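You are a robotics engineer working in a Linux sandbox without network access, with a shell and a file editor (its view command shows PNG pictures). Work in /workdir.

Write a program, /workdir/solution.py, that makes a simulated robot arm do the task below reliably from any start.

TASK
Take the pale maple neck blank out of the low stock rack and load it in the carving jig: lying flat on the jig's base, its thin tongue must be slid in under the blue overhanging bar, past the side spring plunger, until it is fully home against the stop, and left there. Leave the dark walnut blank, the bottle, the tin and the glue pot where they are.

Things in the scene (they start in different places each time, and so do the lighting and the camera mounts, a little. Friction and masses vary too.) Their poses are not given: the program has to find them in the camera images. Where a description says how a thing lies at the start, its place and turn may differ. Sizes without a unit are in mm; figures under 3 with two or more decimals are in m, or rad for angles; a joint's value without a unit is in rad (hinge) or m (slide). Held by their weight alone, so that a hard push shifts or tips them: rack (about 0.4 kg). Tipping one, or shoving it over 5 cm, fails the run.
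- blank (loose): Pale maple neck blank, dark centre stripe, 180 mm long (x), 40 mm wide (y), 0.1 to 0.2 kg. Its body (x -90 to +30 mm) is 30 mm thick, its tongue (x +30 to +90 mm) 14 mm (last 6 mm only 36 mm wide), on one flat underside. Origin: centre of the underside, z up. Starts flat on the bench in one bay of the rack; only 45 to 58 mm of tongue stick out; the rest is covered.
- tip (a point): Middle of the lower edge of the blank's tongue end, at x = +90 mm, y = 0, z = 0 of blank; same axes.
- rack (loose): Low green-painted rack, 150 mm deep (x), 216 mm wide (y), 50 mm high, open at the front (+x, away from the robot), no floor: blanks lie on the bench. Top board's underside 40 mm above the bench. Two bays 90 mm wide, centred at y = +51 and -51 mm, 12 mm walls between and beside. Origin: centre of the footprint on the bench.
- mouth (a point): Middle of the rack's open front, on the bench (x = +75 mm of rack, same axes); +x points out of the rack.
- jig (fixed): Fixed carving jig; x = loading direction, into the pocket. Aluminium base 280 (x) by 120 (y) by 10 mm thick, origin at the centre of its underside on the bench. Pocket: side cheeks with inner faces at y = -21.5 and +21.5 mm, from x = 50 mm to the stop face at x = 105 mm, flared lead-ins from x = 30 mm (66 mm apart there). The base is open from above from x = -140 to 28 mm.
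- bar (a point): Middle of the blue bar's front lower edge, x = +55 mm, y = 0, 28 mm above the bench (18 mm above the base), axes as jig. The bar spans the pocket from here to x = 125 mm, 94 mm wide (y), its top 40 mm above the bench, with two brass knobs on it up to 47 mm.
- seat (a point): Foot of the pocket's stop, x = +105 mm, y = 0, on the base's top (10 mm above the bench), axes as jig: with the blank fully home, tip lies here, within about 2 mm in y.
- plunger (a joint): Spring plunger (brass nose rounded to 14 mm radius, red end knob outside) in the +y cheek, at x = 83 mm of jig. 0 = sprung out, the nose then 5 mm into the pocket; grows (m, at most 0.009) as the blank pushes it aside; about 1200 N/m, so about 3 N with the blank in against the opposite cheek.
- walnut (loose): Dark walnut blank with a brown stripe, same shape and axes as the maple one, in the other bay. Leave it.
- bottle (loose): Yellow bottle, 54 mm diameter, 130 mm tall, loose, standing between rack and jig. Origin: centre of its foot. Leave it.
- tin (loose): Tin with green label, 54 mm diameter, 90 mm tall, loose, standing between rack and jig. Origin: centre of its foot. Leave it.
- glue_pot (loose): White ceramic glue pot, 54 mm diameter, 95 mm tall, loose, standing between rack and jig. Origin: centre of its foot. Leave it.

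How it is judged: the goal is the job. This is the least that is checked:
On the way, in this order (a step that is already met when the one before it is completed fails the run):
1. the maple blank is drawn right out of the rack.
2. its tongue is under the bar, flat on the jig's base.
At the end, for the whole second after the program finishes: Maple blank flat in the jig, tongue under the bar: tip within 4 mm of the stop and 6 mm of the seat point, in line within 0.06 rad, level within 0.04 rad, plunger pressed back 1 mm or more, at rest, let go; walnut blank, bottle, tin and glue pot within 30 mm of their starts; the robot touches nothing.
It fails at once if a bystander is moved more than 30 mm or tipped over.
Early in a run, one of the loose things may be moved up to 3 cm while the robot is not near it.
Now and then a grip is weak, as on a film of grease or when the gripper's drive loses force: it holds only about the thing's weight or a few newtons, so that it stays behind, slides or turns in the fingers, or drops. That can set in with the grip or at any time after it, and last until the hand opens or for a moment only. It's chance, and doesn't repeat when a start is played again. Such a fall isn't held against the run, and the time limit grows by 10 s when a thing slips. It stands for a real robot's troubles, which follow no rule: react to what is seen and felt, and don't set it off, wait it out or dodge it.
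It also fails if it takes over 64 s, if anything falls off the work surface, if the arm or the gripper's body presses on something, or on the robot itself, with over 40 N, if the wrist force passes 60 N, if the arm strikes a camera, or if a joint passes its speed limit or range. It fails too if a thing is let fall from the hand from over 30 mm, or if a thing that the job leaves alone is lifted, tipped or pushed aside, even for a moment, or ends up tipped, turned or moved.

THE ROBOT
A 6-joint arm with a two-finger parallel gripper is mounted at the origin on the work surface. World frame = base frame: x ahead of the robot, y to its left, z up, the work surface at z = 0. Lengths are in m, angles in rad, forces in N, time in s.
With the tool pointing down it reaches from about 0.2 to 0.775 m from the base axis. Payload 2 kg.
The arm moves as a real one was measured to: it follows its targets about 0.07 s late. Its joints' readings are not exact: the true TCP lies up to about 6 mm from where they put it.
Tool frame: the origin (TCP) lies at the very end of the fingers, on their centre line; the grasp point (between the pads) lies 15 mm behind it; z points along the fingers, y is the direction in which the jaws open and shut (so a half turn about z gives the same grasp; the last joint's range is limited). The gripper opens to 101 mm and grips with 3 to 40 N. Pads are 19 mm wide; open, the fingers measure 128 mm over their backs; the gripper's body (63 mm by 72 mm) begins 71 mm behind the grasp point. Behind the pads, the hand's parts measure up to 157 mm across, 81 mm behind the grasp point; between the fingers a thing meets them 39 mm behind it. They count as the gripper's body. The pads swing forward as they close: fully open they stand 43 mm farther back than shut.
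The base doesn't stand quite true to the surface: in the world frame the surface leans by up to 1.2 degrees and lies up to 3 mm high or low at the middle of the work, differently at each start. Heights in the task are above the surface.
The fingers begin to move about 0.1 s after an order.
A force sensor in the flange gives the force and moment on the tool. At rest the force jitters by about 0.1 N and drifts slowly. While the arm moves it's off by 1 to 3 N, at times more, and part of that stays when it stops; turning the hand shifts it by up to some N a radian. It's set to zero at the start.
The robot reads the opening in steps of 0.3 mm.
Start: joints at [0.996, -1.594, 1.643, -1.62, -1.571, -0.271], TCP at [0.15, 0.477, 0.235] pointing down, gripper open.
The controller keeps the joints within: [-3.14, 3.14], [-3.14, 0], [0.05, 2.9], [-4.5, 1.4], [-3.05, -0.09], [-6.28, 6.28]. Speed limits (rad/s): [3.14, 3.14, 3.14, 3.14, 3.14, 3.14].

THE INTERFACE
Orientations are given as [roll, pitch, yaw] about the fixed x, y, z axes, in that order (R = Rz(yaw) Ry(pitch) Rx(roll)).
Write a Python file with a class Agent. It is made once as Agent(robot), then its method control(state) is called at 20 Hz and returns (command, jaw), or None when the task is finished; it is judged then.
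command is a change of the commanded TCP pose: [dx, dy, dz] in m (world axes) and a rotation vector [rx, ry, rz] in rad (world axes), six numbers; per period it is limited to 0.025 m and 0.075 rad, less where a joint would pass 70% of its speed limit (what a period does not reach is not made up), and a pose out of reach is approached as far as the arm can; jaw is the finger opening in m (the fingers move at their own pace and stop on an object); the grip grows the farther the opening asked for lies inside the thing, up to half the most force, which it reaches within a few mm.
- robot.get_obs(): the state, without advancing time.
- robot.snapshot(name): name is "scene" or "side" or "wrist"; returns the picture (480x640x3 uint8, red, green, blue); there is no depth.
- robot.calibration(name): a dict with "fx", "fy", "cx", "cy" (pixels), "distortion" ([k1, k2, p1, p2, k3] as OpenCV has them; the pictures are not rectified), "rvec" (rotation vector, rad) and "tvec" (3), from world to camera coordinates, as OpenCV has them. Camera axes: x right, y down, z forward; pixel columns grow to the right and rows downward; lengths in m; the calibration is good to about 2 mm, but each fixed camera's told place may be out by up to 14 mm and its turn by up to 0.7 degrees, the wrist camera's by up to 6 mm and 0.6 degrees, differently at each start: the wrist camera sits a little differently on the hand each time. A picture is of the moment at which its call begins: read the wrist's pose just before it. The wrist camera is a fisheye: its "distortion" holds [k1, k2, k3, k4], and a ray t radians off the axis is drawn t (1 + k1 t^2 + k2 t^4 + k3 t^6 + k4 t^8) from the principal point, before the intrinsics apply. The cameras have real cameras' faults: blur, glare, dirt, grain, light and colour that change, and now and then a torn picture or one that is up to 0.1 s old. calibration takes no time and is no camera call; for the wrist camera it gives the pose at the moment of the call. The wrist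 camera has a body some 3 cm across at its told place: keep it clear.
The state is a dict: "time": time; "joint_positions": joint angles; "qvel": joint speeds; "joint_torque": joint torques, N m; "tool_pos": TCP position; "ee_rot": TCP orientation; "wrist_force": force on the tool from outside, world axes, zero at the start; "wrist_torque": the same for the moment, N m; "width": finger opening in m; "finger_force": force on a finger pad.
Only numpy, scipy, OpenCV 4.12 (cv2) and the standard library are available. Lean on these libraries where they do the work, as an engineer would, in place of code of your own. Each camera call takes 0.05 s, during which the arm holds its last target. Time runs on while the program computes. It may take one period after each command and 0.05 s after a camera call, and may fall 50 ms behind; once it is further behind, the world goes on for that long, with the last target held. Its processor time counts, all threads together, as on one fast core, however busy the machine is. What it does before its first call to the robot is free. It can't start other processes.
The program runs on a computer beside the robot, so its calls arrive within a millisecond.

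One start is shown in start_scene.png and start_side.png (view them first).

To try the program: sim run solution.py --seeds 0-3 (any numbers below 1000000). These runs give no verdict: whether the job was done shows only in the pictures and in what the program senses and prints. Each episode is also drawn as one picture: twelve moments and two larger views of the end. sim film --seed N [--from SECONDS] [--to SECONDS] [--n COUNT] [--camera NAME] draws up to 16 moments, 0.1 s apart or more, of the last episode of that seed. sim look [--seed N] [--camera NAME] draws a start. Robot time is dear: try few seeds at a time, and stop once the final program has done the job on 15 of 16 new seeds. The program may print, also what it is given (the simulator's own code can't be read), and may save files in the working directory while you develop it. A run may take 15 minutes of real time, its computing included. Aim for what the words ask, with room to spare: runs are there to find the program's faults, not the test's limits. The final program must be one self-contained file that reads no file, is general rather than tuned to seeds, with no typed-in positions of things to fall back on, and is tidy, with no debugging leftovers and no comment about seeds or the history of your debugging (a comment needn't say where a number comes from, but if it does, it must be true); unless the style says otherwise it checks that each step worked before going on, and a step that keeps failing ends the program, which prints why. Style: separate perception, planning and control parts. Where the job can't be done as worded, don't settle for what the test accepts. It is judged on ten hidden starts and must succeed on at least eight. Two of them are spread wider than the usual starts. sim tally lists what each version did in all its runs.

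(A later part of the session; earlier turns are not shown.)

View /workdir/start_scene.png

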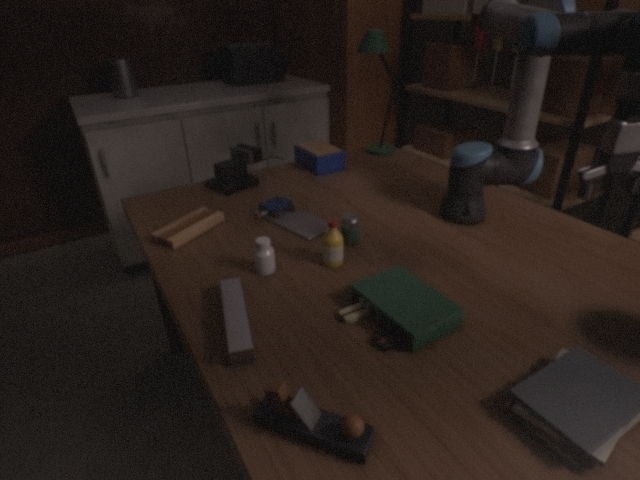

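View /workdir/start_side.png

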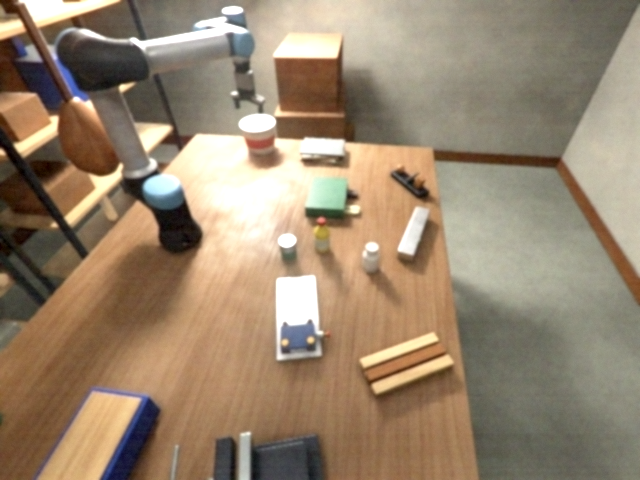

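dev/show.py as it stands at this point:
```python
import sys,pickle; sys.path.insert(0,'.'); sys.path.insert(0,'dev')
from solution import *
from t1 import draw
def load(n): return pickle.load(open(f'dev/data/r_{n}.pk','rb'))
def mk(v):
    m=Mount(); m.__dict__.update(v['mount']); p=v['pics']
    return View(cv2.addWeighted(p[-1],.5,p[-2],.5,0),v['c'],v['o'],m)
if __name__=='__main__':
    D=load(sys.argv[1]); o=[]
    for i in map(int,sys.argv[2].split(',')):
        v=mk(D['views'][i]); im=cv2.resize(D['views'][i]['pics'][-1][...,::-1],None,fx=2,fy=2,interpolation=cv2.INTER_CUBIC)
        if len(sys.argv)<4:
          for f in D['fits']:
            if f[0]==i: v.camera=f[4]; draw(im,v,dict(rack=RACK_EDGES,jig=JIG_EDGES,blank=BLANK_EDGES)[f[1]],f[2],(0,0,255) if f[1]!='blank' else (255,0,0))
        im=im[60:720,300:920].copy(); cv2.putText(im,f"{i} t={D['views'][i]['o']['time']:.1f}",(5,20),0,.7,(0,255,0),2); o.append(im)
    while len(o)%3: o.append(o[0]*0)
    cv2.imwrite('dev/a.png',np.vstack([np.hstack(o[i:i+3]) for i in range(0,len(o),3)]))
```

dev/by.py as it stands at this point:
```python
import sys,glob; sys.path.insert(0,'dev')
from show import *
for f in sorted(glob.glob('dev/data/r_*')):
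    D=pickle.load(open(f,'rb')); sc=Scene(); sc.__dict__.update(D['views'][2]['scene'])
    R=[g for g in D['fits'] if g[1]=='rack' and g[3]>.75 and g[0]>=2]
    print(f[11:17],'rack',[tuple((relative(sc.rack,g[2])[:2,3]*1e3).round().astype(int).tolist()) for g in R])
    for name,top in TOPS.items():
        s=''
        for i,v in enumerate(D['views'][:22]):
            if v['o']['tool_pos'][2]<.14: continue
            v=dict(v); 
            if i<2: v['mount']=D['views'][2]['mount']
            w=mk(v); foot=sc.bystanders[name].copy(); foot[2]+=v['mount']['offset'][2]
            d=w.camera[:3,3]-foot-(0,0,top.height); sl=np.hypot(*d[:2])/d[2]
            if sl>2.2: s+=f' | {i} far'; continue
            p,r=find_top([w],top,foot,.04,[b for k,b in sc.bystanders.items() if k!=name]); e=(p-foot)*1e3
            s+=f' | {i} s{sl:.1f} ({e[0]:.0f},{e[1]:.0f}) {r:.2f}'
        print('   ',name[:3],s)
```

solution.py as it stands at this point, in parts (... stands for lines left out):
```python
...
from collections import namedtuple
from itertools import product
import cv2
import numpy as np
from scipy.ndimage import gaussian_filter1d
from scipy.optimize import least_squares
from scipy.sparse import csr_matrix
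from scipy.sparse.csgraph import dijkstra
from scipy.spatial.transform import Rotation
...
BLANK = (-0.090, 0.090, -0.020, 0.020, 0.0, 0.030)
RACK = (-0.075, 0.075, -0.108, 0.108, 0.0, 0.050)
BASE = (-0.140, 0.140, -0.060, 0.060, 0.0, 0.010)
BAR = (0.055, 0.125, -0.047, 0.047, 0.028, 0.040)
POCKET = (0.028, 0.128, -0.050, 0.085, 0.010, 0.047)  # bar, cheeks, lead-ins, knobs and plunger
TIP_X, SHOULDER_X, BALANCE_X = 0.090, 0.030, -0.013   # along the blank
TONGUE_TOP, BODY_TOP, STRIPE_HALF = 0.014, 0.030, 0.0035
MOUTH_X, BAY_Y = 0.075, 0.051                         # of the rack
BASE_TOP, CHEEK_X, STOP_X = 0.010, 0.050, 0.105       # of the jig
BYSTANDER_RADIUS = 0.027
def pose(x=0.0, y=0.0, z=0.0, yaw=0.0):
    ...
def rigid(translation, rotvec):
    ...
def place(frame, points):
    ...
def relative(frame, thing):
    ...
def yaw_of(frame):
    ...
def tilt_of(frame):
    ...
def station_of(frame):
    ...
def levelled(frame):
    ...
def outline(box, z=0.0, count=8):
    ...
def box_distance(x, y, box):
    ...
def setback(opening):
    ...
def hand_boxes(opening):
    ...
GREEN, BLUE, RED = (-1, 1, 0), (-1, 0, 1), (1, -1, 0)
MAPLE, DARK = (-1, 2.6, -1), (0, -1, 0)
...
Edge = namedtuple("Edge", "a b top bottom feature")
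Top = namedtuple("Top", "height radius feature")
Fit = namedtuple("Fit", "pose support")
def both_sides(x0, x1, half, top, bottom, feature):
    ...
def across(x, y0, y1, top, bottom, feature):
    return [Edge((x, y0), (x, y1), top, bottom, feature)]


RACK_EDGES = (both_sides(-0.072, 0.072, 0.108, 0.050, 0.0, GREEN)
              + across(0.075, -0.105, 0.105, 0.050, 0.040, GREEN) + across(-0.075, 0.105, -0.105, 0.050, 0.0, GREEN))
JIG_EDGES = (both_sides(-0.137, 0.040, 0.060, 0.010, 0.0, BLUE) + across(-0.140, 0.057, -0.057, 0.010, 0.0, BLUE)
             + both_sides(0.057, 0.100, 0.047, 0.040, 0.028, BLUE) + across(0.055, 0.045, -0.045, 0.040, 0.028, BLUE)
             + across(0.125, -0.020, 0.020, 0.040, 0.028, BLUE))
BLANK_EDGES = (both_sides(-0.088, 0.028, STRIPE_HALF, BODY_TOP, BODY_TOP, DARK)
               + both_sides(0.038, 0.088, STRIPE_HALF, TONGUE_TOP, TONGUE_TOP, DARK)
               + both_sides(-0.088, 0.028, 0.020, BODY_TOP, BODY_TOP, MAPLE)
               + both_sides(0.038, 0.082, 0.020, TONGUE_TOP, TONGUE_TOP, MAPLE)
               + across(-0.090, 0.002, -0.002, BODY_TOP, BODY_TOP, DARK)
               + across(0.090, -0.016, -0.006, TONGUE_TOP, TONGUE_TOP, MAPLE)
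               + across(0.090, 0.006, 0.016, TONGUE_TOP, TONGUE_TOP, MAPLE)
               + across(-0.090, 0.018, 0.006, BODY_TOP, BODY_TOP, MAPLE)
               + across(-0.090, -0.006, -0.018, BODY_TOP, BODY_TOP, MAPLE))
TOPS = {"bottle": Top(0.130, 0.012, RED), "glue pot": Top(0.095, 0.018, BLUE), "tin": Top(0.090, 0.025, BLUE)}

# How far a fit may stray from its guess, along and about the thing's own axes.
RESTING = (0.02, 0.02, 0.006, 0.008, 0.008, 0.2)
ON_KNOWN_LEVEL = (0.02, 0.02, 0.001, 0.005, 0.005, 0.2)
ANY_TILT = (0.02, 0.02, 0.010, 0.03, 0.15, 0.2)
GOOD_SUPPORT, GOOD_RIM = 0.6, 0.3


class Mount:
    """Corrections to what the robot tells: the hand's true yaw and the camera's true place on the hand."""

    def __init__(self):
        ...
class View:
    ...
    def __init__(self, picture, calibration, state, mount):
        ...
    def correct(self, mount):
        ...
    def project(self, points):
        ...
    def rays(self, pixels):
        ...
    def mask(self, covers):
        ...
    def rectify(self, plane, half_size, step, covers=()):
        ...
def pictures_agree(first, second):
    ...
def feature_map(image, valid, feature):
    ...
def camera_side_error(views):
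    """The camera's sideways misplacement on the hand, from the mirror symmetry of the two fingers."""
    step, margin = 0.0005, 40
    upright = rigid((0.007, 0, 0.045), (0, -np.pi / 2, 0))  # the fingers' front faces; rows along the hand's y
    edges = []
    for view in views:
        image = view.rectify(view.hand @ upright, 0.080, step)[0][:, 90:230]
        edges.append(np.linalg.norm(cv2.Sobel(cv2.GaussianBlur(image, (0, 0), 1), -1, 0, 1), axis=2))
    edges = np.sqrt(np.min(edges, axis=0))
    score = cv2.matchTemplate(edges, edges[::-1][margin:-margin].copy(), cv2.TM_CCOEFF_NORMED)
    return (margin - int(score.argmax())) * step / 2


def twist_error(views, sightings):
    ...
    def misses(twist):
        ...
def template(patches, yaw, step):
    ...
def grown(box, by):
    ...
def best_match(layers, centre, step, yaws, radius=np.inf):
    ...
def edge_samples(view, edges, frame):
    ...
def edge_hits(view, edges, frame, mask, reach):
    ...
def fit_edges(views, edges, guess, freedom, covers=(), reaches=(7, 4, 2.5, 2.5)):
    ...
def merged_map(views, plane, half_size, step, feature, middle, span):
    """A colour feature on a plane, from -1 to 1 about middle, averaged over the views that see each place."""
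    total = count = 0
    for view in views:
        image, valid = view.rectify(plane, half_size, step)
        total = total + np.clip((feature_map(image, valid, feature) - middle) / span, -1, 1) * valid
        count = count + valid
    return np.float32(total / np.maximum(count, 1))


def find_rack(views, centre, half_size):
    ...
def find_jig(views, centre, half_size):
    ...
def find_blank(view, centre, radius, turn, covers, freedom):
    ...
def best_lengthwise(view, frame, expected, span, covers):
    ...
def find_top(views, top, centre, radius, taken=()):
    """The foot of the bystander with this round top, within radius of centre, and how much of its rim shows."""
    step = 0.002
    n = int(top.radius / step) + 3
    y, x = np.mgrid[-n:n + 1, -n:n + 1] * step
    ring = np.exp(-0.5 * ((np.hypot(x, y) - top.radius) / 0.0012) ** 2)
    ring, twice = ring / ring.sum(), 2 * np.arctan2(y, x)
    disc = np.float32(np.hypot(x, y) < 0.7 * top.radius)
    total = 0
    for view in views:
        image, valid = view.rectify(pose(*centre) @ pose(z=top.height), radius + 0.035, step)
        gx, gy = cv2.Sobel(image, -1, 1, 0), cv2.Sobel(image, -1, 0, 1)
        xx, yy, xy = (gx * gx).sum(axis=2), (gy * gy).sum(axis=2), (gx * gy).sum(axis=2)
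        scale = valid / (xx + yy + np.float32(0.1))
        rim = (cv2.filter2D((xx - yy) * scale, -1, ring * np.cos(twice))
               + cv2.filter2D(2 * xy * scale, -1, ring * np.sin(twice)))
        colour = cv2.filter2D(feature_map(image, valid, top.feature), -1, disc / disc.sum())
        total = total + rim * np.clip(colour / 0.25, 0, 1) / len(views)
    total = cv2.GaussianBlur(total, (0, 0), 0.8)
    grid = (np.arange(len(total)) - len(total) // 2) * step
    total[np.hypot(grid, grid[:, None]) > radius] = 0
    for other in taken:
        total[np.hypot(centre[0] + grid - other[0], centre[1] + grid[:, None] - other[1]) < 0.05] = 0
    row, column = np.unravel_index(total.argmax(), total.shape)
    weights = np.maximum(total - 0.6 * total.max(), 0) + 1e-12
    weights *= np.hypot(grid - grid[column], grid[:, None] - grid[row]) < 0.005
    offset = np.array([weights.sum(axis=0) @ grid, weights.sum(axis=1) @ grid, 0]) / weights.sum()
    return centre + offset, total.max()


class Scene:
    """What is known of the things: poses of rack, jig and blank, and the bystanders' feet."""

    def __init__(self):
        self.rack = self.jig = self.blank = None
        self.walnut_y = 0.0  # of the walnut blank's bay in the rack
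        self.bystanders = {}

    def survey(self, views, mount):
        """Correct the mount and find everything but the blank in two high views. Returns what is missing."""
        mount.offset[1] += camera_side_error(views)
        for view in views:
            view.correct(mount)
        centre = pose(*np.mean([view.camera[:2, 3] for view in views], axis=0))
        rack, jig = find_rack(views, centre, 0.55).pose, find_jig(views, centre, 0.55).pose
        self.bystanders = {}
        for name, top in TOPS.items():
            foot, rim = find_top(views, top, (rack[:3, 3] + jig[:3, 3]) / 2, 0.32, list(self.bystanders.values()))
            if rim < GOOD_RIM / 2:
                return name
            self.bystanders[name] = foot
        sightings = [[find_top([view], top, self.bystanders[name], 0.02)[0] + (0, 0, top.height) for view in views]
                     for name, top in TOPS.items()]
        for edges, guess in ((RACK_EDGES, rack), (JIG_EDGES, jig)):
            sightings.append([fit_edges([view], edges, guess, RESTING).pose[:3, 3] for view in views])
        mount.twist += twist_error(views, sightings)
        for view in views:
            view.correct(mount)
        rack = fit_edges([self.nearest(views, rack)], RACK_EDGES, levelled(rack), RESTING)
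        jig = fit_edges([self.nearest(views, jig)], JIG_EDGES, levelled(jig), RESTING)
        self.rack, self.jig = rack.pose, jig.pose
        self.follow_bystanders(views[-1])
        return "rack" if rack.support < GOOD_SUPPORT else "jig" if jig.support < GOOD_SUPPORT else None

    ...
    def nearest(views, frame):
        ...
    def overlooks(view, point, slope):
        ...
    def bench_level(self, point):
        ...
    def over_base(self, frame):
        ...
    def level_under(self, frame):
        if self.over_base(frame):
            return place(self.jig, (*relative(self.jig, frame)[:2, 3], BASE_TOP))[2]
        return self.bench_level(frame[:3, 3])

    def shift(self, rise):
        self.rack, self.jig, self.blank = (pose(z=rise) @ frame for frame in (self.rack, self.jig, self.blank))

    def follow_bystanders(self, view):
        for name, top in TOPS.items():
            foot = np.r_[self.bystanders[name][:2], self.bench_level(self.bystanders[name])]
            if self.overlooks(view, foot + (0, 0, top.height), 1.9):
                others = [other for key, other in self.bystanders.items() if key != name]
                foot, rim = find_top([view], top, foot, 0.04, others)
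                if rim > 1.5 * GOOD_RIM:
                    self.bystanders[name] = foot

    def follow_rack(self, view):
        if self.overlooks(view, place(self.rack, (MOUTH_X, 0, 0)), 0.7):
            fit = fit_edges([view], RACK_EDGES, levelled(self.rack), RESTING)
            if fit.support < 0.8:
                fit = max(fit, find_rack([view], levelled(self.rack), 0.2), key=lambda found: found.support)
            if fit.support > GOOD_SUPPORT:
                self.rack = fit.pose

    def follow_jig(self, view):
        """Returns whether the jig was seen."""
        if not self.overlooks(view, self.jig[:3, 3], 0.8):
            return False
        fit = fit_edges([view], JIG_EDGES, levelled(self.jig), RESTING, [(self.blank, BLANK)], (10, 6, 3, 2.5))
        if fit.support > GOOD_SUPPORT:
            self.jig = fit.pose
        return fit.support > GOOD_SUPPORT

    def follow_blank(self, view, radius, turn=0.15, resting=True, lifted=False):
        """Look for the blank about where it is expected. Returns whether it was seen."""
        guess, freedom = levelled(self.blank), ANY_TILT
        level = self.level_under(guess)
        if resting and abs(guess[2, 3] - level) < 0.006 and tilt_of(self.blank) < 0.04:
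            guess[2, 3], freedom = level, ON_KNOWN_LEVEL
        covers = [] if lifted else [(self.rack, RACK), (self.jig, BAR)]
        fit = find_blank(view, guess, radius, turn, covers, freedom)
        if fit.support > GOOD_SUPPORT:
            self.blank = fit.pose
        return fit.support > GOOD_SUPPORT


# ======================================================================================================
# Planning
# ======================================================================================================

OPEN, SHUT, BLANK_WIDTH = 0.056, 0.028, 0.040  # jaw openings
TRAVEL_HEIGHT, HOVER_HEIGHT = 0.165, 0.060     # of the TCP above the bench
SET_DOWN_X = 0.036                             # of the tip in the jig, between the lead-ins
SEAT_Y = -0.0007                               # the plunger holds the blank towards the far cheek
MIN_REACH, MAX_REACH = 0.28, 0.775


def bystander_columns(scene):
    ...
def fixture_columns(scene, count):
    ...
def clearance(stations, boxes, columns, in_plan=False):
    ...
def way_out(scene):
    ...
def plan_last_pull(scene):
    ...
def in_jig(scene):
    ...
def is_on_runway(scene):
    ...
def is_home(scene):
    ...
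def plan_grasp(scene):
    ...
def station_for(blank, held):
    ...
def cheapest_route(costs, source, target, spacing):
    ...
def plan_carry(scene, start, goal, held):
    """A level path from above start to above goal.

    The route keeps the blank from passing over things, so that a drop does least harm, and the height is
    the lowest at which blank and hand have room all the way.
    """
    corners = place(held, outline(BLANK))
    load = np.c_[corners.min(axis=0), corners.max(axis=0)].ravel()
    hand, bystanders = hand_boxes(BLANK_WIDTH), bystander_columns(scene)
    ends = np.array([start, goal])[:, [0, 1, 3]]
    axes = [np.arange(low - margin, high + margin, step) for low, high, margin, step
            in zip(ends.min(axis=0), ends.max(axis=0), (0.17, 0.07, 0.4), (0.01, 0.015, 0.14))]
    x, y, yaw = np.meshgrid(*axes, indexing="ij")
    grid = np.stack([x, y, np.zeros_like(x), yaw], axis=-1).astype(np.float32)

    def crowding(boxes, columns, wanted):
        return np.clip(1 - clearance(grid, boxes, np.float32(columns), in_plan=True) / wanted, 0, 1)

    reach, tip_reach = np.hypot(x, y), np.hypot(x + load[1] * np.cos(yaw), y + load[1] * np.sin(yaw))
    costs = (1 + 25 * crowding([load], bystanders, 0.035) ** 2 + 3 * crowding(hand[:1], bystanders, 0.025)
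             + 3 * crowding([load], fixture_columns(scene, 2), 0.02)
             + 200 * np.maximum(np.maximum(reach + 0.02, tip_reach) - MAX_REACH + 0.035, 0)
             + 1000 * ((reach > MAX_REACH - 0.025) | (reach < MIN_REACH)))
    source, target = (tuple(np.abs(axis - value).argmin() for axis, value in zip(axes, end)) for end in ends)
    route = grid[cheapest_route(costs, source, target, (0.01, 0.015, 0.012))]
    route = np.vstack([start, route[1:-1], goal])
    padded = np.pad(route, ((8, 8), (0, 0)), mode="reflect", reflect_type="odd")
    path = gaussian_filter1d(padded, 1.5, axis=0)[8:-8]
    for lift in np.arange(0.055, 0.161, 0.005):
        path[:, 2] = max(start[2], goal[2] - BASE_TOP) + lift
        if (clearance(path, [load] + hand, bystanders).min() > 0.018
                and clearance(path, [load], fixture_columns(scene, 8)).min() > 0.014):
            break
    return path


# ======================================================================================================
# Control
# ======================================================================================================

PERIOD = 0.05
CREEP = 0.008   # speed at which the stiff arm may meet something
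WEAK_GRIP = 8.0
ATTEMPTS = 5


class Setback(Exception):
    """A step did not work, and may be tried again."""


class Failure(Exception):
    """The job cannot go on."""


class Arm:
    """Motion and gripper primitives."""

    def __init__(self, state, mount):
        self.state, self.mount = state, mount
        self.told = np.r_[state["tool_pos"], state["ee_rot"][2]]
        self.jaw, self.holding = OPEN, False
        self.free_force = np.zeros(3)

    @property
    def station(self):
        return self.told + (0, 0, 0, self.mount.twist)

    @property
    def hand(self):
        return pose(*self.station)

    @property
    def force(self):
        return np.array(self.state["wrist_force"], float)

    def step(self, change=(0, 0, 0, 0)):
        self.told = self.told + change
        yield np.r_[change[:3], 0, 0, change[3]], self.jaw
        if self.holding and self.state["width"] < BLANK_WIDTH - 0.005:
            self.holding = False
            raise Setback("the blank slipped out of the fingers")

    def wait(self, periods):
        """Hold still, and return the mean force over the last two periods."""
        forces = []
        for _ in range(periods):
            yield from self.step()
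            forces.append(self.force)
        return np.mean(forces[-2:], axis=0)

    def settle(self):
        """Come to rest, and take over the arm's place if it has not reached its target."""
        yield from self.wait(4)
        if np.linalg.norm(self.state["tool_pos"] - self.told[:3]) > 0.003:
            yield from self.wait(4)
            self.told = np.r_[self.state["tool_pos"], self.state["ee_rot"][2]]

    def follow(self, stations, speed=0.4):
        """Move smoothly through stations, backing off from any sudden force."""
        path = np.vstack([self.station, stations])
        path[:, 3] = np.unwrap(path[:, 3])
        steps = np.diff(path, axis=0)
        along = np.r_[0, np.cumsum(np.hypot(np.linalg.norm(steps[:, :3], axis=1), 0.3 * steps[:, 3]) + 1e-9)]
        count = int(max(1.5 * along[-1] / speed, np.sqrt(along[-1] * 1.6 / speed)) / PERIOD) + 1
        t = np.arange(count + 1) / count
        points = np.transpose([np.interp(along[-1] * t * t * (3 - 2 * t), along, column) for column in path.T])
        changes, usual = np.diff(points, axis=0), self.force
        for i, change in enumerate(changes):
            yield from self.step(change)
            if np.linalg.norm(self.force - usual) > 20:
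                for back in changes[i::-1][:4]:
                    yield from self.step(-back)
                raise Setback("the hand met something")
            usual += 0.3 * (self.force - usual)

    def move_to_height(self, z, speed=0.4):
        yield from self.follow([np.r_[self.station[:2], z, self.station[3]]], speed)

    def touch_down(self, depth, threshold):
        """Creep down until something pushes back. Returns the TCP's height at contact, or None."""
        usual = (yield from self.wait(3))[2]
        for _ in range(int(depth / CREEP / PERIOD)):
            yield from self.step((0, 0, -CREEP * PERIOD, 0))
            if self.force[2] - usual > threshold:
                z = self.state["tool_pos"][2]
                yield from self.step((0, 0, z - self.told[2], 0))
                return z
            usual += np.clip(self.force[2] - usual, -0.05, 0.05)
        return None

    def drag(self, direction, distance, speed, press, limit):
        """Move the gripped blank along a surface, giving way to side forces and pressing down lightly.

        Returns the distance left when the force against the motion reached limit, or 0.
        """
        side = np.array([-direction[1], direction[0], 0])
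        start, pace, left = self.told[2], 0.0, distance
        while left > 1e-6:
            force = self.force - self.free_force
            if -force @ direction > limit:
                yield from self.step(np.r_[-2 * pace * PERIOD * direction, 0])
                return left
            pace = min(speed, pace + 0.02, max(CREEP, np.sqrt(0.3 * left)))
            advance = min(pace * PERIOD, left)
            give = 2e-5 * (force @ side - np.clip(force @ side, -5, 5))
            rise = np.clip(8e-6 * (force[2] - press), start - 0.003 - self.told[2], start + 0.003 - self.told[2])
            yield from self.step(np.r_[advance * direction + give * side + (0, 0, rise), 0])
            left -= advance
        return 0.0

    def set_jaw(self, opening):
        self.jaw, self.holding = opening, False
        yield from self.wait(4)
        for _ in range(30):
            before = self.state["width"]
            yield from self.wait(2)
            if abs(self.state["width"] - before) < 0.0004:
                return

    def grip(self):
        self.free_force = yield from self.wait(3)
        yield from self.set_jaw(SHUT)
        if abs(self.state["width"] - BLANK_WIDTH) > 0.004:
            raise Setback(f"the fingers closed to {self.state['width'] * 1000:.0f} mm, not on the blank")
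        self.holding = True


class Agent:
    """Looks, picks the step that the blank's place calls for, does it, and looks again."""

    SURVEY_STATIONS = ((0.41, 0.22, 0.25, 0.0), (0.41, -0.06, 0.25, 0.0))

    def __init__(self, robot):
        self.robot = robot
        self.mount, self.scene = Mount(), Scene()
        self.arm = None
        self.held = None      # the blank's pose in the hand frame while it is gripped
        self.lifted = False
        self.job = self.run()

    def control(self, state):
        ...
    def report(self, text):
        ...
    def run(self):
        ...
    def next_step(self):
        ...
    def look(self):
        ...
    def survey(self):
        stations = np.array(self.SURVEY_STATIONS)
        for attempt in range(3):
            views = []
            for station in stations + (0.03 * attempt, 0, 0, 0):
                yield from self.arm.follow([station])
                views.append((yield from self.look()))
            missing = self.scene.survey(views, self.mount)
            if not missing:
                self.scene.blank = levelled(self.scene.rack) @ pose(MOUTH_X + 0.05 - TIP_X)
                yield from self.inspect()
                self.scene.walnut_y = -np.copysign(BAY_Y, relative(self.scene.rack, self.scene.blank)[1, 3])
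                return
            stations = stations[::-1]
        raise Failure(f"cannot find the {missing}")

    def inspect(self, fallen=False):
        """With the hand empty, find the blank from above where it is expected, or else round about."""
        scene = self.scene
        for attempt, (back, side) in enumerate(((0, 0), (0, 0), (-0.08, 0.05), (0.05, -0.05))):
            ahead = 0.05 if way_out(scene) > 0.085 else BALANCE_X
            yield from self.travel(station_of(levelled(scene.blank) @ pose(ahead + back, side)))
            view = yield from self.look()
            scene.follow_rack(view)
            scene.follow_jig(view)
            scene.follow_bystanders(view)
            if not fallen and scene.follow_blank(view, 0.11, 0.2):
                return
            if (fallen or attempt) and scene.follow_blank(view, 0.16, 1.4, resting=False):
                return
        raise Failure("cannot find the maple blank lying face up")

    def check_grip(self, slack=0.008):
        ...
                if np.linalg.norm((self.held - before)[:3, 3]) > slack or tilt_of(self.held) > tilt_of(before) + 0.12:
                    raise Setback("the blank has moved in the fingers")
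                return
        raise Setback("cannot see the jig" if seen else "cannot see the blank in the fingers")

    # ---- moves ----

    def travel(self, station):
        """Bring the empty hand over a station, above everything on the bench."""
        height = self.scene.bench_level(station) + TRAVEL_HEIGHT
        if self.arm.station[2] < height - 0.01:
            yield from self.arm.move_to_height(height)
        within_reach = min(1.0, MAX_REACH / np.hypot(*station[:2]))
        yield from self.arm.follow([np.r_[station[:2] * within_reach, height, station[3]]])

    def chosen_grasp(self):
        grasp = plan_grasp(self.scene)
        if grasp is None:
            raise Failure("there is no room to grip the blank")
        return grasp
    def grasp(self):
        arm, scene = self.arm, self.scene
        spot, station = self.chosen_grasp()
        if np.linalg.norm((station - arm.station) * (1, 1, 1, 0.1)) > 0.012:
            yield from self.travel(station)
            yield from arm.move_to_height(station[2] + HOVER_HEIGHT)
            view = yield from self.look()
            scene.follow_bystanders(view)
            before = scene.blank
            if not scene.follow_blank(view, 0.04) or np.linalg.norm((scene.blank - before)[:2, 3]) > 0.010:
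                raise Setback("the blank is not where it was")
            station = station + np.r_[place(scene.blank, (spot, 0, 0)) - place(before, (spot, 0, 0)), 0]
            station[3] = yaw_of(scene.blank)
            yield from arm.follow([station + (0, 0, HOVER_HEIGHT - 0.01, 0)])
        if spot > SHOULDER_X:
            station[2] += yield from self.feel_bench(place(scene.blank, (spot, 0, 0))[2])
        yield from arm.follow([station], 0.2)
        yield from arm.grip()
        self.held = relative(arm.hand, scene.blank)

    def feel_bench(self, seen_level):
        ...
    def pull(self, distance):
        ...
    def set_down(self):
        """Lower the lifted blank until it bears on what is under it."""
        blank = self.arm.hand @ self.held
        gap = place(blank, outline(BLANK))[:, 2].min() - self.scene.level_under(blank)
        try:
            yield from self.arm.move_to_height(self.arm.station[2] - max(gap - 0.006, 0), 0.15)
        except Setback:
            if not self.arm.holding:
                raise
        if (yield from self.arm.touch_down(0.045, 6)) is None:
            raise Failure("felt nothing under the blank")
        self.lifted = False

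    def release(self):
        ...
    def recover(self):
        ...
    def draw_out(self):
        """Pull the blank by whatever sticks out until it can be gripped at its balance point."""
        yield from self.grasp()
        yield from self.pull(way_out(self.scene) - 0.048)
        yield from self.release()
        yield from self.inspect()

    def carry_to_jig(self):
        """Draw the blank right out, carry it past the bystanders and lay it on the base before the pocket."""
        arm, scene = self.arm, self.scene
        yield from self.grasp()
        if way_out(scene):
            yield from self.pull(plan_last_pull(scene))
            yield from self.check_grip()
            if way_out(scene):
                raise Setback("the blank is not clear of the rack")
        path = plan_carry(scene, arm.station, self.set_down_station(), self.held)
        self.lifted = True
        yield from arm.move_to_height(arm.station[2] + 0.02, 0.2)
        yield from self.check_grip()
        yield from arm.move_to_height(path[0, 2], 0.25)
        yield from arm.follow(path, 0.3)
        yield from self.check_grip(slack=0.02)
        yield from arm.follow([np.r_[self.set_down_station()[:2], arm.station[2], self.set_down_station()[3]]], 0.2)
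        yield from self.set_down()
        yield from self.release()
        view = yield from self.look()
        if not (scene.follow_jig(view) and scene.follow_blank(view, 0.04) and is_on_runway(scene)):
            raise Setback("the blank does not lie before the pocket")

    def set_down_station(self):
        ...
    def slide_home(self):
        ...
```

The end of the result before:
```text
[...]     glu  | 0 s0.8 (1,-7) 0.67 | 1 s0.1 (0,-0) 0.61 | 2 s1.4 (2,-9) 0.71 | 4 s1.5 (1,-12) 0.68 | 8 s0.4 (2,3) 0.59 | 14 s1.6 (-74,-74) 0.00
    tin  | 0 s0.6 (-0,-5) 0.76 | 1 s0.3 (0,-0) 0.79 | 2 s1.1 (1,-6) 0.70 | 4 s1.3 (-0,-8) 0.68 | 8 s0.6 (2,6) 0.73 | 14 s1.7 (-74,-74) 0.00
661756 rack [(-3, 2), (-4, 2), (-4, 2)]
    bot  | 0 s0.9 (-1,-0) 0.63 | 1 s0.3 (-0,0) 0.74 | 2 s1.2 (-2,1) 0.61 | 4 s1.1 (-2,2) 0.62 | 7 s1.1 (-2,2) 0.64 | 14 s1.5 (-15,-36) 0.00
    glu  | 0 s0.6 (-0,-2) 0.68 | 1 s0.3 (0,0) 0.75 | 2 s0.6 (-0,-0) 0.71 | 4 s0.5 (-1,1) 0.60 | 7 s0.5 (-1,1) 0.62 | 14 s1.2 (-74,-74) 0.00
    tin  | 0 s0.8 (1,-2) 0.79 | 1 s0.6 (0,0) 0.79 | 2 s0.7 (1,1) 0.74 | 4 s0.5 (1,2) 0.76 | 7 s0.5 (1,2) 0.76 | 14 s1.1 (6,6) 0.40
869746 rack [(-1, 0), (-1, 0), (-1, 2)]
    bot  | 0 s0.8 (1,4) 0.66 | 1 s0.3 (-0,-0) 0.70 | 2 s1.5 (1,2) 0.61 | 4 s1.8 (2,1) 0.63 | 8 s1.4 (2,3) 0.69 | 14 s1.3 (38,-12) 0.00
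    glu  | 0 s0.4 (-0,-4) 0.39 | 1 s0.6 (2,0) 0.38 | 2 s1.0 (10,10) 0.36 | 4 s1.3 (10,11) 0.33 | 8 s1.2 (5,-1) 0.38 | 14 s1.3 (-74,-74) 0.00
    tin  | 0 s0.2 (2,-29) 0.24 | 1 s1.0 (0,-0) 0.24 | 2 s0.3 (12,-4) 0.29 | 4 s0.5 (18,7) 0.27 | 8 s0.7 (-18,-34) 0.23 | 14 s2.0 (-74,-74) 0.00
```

```bash
cd /workdir; python3 - <<'E'
import sys; sys.path.insert(0,'dev')
from show import *
o=[]
for n in('023905','869746'):
    D=load(n); row=[]
    for i in (0,1):
        v=dict(D['views'][i]); v['mount']=D['views'][2]['mount']; w=mk(v); im=cv2.resize(v['pics'][-1][...,::-1],None,fx=2,fy=2,interpolation=cv2.INTER_CUBIC)
        for k,p in D['views'][2]['scene']['bystanders'].items():
            q=tuple(np.int32(w.project([p+[0,0,TOPS[k].height]])[0]*2)); cv2.circle(im,q,3,(255,0,255),-1); cv2.putText(im,k,q,0,.6,(255,0,255))
        row.append(im[:720,200:1100])
    o.append(np.hstack(row))
cv2.imwrite('dev/a.png',np.vstack(o))
E
```

View /workdir/dev/a.png

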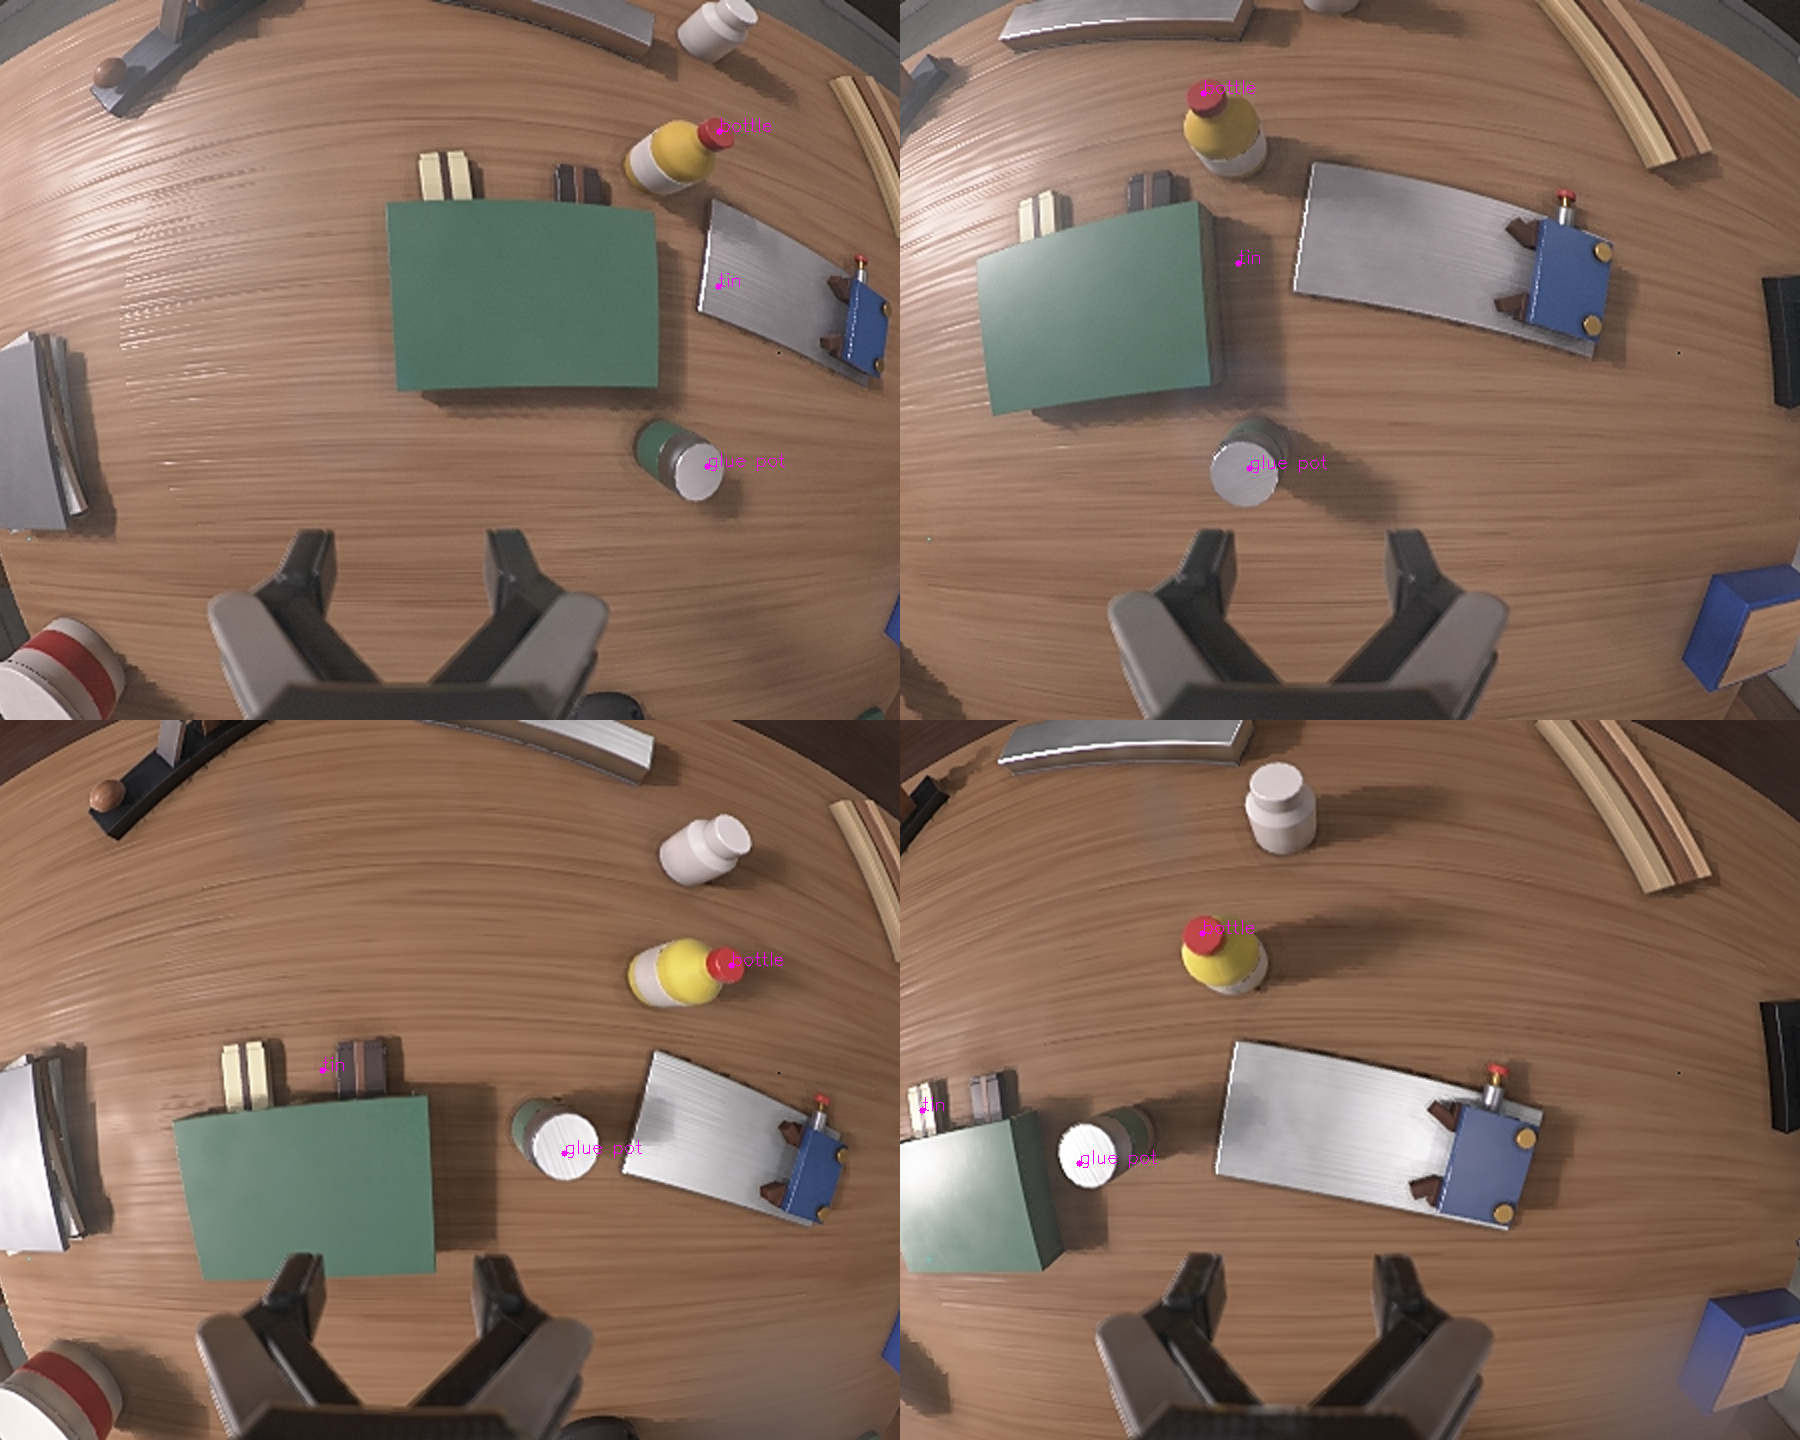

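```bash
cd /workdir; python3 - <<'E'
s=open('solution.py').read()
def rep(a,b):
    global s
    assert s.count(a)==1,a
    s=s.replace(a,b)
rep("    total = 0\n    for view in views:\n        image, valid = view.rectify(pose(*centre)","    scores = []\n    for view in views:\n        image, valid = view.rectify(pose(*centre)")
rep('''        total = total + rim * np.clip(colour / 0.25, 0, 1) / len(views)
    total = cv2.GaussianBlur(total, (0, 0), 0.8)
''','''        scores.append(cv2.GaussianBlur(rim * np.clip(colour / 0.2, 0, 1), (0, 0), 0.8))
    total = 0.8 * np.max(scores, axis=0) + 0.2 * np.min(scores, axis=0)
''')
rep("GOOD_RIM = 0.6, 0.3","GOOD_RIM = 0.6, 0.43")
rep('''        self.bystanders = {}
        for name, top in TOPS.items():
            foot, rim = find_top(views, top, (rack[:3, 3] + jig[:3, 3]) / 2, 0.32, list(self.bystanders.values()))
            if rim < GOOD_RIM / 2:
                return name
            self.bystanders[name] = foot
        sightings = [[find_top([view], top, self.bystanders[name], 0.02)[0] + (0, 0, top.height) for view in views]
                     for name, top in TOPS.items()]
''','''        between = np.r_[centre[0, 3], (rack[1:3, 3] + jig[1:3, 3]) / 2]
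        self.bystanders, sightings = {}, []
        for name, top in TOPS.items():
            self.bystanders[name], rim = find_top(views, top, between, 0.36, list(self.bystanders.values()))
            if rim < GOOD_RIM:
                return name
            feet, rims = zip(*(find_top([view], top, self.bystanders[name], 0.02) for view in views))
            if min(rims) > GOOD_RIM:
                sightings.append(np.add(feet, (0, 0, top.height)))
''')
rep("        self.follow_bystanders(views[-1])\n","        for view in views:\n            self.follow_bystanders(view)\n")
a=s.index("    def follow_bystanders"); b=s.index("    def follow_rack")
s=s[:a]+'''    def follow_bystanders(self, view):
        """Update the bystanders seen steeply, or seen to have moved. Returns the names of those not seen."""
        unseen = set(TOPS)
        for name, top in TOPS.items():
            old = np.r_[self.bystanders[name][:2], self.bench_level(self.bystanders[name])]
            if not self.overlooks(view, old + (0, 0, top.height), 1.3):
                continue
            others = [other for key, other in self.bystanders.items() if key != name]
            new, rim = find_top([view], top, old, 0.04, others)
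            if rim > GOOD_RIM:
                unseen.remove(name)
                if self.overlooks(view, old + (0, 0, top.height), 0.75) or np.linalg.norm(new - old) > 0.010:
                    self.bystanders[name] = new
        return unseen

'''+s[b:]
rep("((0.41, 0.22, 0.25, 0.0), (0.41, -0.06, 0.25, 0.0))","((0.41, 0.22, 0.25, 0.0), (0.48, -0.06, 0.27, 0.0))")
rep('''        for attempt in range(3):
            views = []
            for station in stations + (0.03 * attempt, 0, 0, 0):
''','''        for shift in (0, 0.07, -0.07):
            views = []
            for station in stations + (shift, 0, 0, 0):
''')
rep('''            stations = stations[::-1]
''','''            self.report(f"setback: the {missing} is not seen")
            stations = stations[::-1]
''')
rep('''    def inspect(self, fallen=False):''','''    def review_bystanders(self):
        """Look down on the bystanders, facing the way the blank will pass them."""
        scene = self.scene
        feet = np.array(list(scene.bystanders.values()))
        way = scene.jig[:3, 3] - scene.rack[:3, 3]
        over_row = pose(*(feet.min(axis=0) + feet.max(axis=0)) / 2, np.arctan2(way[1], way[0]))
        yield from self.travel(station_of(over_row @ pose(-0.07)), REVIEW_HEIGHT)
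        view = yield from self.look()
        scene.follow_jig(view)
        for name in scene.follow_bystanders(view):
            self.report(f"the {name} is not seen again; keeping its earlier place")
        self.reviewed = True

    def inspect(self, fallen=False):''')
rep('''    def travel(self, station):
        """Bring the empty hand over a station, above everything on the bench."""
        height = self.scene.bench_level(station) + TRAVEL_HEIGHT
        if self.arm.station[2] < height - 0.01:
            yield from self.arm.move_to_height(height)
        within_reach = min(1.0, MAX_REACH / np.hypot(*station[:2]))
        yield from self.arm.follow([np.r_[station[:2] * within_reach, height, station[3]]])
''','''    def travel(self, station, height=TRAVEL_HEIGHT):
        """Bring the empty hand over a station, above everything on the bench."""
        level = self.scene.bench_level(station)
        if self.arm.station[2] < level + TRAVEL_HEIGHT - 0.01:
            yield from self.arm.move_to_height(level + TRAVEL_HEIGHT)
        within_reach = min(1.0, MAX_REACH / np.hypot(*station[:2]))
        yield from self.arm.follow([np.r_[station[:2] * within_reach, level + height, station[3]]])
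''')
rep("TRAVEL_HEIGHT, HOVER_HEIGHT = 0.165, 0.060     # of the TCP above the bench","HOVER_HEIGHT, TRAVEL_HEIGHT, REVIEW_HEIGHT = 0.060, 0.165, 0.230  # of the TCP above the bench")
rep("        self.lifted = False\n        self.job","        self.lifted = self.reviewed = False\n        self.job")
rep('''        yield from self.pull(way_out(self.scene) - 0.048)
        yield from self.release()
        yield from self.inspect()
''','''        yield from self.pull(way_out(self.scene) - 0.048)
        yield from self.release()
        yield from self.inspect()
''')
rep('''        arm, scene = self.arm, self.scene
        yield from self.grasp()
        if way_out(scene):''','''        arm, scene = self.arm, self.scene
        if not self.reviewed:
            yield from self.review_bystanders()
        yield from self.grasp()
        if way_out(scene):''')
# flatter speed profile
rep('''        count = int(max(1.5 * along[-1] / speed, np.sqrt(along[-1] * 1.6 / speed)) / PERIOD) + 1
        t = np.arange(count + 1) / count
        points = np.transpose([np.interp(along[-1] * t * t * (3 - 2 * t), along, column) for column in path.T])
''','''        count = int(along[-1] / speed / PERIOD) + 1
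        progress = np.r_[0, np.cumsum(np.convolve(np.ones(count), np.hanning(min(2 * count + 1, 11))[1:-1]))]
        points = np.transpose([np.interp(along[-1] * progress / progress[-1], along, column) for column in path.T])
''')
rep("yield from arm.follow(path, 0.3)","yield from arm.follow(path, 0.25)")
# face-up check after a fall
rep('''BLANK_EDGES = (both_sides(-0.088, 0.028, STRIPE_HALF, BODY_TOP, BODY_TOP, DARK)
               + both_sides(0.038, 0.088, STRIPE_HALF, TONGUE_TOP, TONGUE_TOP, DARK)
''','''TONGUE_STRIPE = both_sides(0.038, 0.088, STRIPE_HALF, TONGUE_TOP, TONGUE_TOP, DARK)  # absent on the underside
BLANK_EDGES = (TONGUE_STRIPE + both_sides(-0.088, 0.028, STRIPE_HALF, BODY_TOP, BODY_TOP, DARK)
''')
rep('''    def follow_blank(self''','''    def is_face_down(self, view):
        clear = edge_hits(view, TONGUE_STRIPE, self.blank, view.mask([(self.jig, BAR)]), 2.5)[2]
        return len(clear) > 12 and clear.mean() < 0.4

    def follow_blank(self''')
rep('''1.4, resting=False):
                return
''','''1.4, resting=False):
                if scene.is_face_down(view):
                    raise Failure("the blank has landed face down")
                return
''')
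open('solution.py','w').write(s)
E
cat > dev/sv.py <<'E'
import sys,glob,time; sys.path.insert(0,'dev')
from show import *
import solution as S
np.set_printoptions(precision=3,suppress=True,linewidth=170)
rng=np.random.default_rng(0); R=[]; ft=S.find_top
def f2(views,top,c,r,taken=()):
    o=ft(views,top,c,r,taken)
    if r>.3: R.append(f'{o[1]:.2f}/{ft(views,top,c,r,list(taken)+[o[0]])[1]:.2f}')
    return o
S.find_top=f2
for f in sorted(glob.glob('dev/data/r_*')):
    D=pickle.load(open(f,'rb')); out=f[11:17]; ref=None
    for gain in (1,.4,1.4):
        m=Mount(); sc=Scene(); R.clear(); g=gain*np.exp(rng.normal(0,.06,3)*(gain!=1))
        V=[View(np.clip(v['pics'][-1]*g+rng.normal(0,2*(gain!=1),(480,640,3)),0,255).astype(np.uint8),v['c'],v['o'],m) for v in D['views'][:2]]
        miss=sc.survey(V,m); x=np.r_[sc.rack[:2,3],sc.jig[:2,3],np.ravel(list(sc.bystanders.values()))] if not miss else None
        if ref is None: ref=x
        out+=f" || {miss} {' '.join(R)} tw{m.twist:.3f} y{m.offset[1]*1e3:.1f} d{np.abs(x-ref).max()*1e3 if x is not None else -1:.0f}"
    print(out)
for n,i in (('104299',8),('104299',12),('149454',8),('153706',8),('337503',8),('023905',8)):
    D=load(n); sc=Scene(); sc.__dict__.update(D['views'][i+1]['scene']); print(n,sc.is_face_down(mk(D['views'][i])))
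E
OMP_NUM_THREADS=1 python3 dev/sv.py
```

```text
023905 || glue pot 0.53/0.09 0.37/0.37 tw0.000 y2.8 d-1 || glue pot 0.49/0.08 0.36/0.32 tw0.000 y2.8 d-1 || glue pot 0.52/0.09 0.37/0.34 tw0.000 y2.8 d-1
045975 || None 0.59/0.10 0.63/0.45 0.69/0.38 tw-0.028 y-1.2 d0 || None 0.56/0.11 0.60/0.41 0.64/0.31 tw-0.027 y-1.0 d1 || None 0.59/0.11 0.63/0.45 0.69/0.38 tw-0.027 y-1.2 d0
104299 || None 0.62/0.07 0.65/0.42 0.70/0.36 tw-0.021 y1.8 d0 || None 0.56/0.07 0.63/0.41 0.67/0.34 tw-0.020 y1.8 d0 || None 0.59/0.11 0.59/0.39 0.70/0.36 tw-0.021 y1.8 d0
145841 || None 0.63/0.08 0.61/0.44 0.71/0.34 tw-0.021 y2.3 d0 || None 0.60/0.09 0.58/0.43 0.69/0.33 tw-0.022 y2.3 d0 || None 0.56/0.22 0.50/0.41 0.64/0.34 tw-0.022 y2.3 d1
149454 || None 0.55/0.27 0.68/0.35 0.73/0.32 tw-0.019 y-5.2 d0 || None 0.53/0.27 0.66/0.35 0.71/0.31 tw-0.018 y-5.2 d0 || None 0.54/0.27 0.55/0.35 0.69/0.32 tw-0.019 y-5.2 d1
153706 || None 0.67/0.13 0.68/0.38 0.76/0.38 tw-0.015 y-0.5 d0 || None 0.59/0.12 0.65/0.35 0.72/0.34 tw-0.016 y-0.5 d0 || None 0.66/0.14 0.68/0.38 0.76/0.39 tw-0.016 y-0.5 d0
276111 || None 0.47/0.21 0.63/0.38 0.63/0.35 tw-0.016 y1.5 d0 || None 0.44/0.19 0.60/0.36 0.61/0.31 tw-0.017 y1.5 d0 || None 0.47/0.27 0.64/0.38 0.63/0.34 tw-0.016 y1.5 d0
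282952 || None 0.64/0.17 0.60/0.42 0.73/0.34 tw-0.020 y0.5 d0 || None 0.56/0.11 0.58/0.39 0.71/0.31 tw-0.021 y0.5 d0 || None 0.63/0.18 0.60/0.42 0.74/0.34 tw-0.020 y0.5 d0
285360 || None 0.57/0.13 0.61/0.39 0.68/0.36 tw-0.024 y-3.0 d0 || None 0.54/0.09 0.60/0.38 0.67/0.35 tw-0.023 y-3.0 d1 || None 0.57/0.18 0.53/0.42 0.69/0.39 tw-0.023 y-3.0 d0
320854 || None 0.56/0.12 0.69/0.36 0.71/0.31 tw-0.024 y-3.8 d0 || None 0.50/0.09 0.66/0.34 0.68/0.27 tw-0.024 y-3.8 d2 || None 0.55/0.15 0.68/0.36 0.70/0.32 tw-0.024 y-3.8 d0
337503 || None 0.53/0.13 0.68/0.40 0.67/0.32 tw-0.022 y3.3 d0 || None 0.52/0.10 0.66/0.37 0.65/0.29 tw-0.022 y3.3 d0 || None 0.53/0.15 0.59/0.39 0.66/0.33 tw-0.022 y3.3 d1
404537 || None 0.53/0.09 0.61/0.41 0.67/0.37 tw-0.026 y0.5 d0 || None 0.51/0.10 0.60/0.38 0.66/0.35 tw-0.025 y0.5 d0 || None 0.51/0.10 0.51/0.41 0.67/0.36 tw-0.026 y0.5 d1
534207 || None 0.52/0.14 0.63/0.39 0.70/0.33 tw-0.018 y2.3 d0 || None 0.50/0.14 0.61/0.38 0.69/0.33 tw-0.017 y2.5 d1 || None 0.52/0.14 0.50/0.39 0.70/0.34 tw-0.018 y2.3 d7
661756 || None 0.67/0.07 0.65/0.41 0.72/0.33 tw-0.017 y1.5 d0 || None 0.61/0.08 0.64/0.39 0.69/0.32 tw-0.016 y1.5 d0 || None 0.67/0.08 0.56/0.42 0.72/0.33 tw-0.016 y1.5 d0
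869746 || None 0.56/0.25 0.65/0.43 0.80/0.34 tw-0.016 y-1.2 d0 || None 0.54/0.21 0.64/0.41 0.78/0.32 tw-0.016 y-1.2 d0 || None 0.56/0.26 0.56/0.41 0.78/0.33 tw-0.016 y-1.2 d0
104299 True
104299 True
149454 False
153706 False
337503 False
023905 False
```

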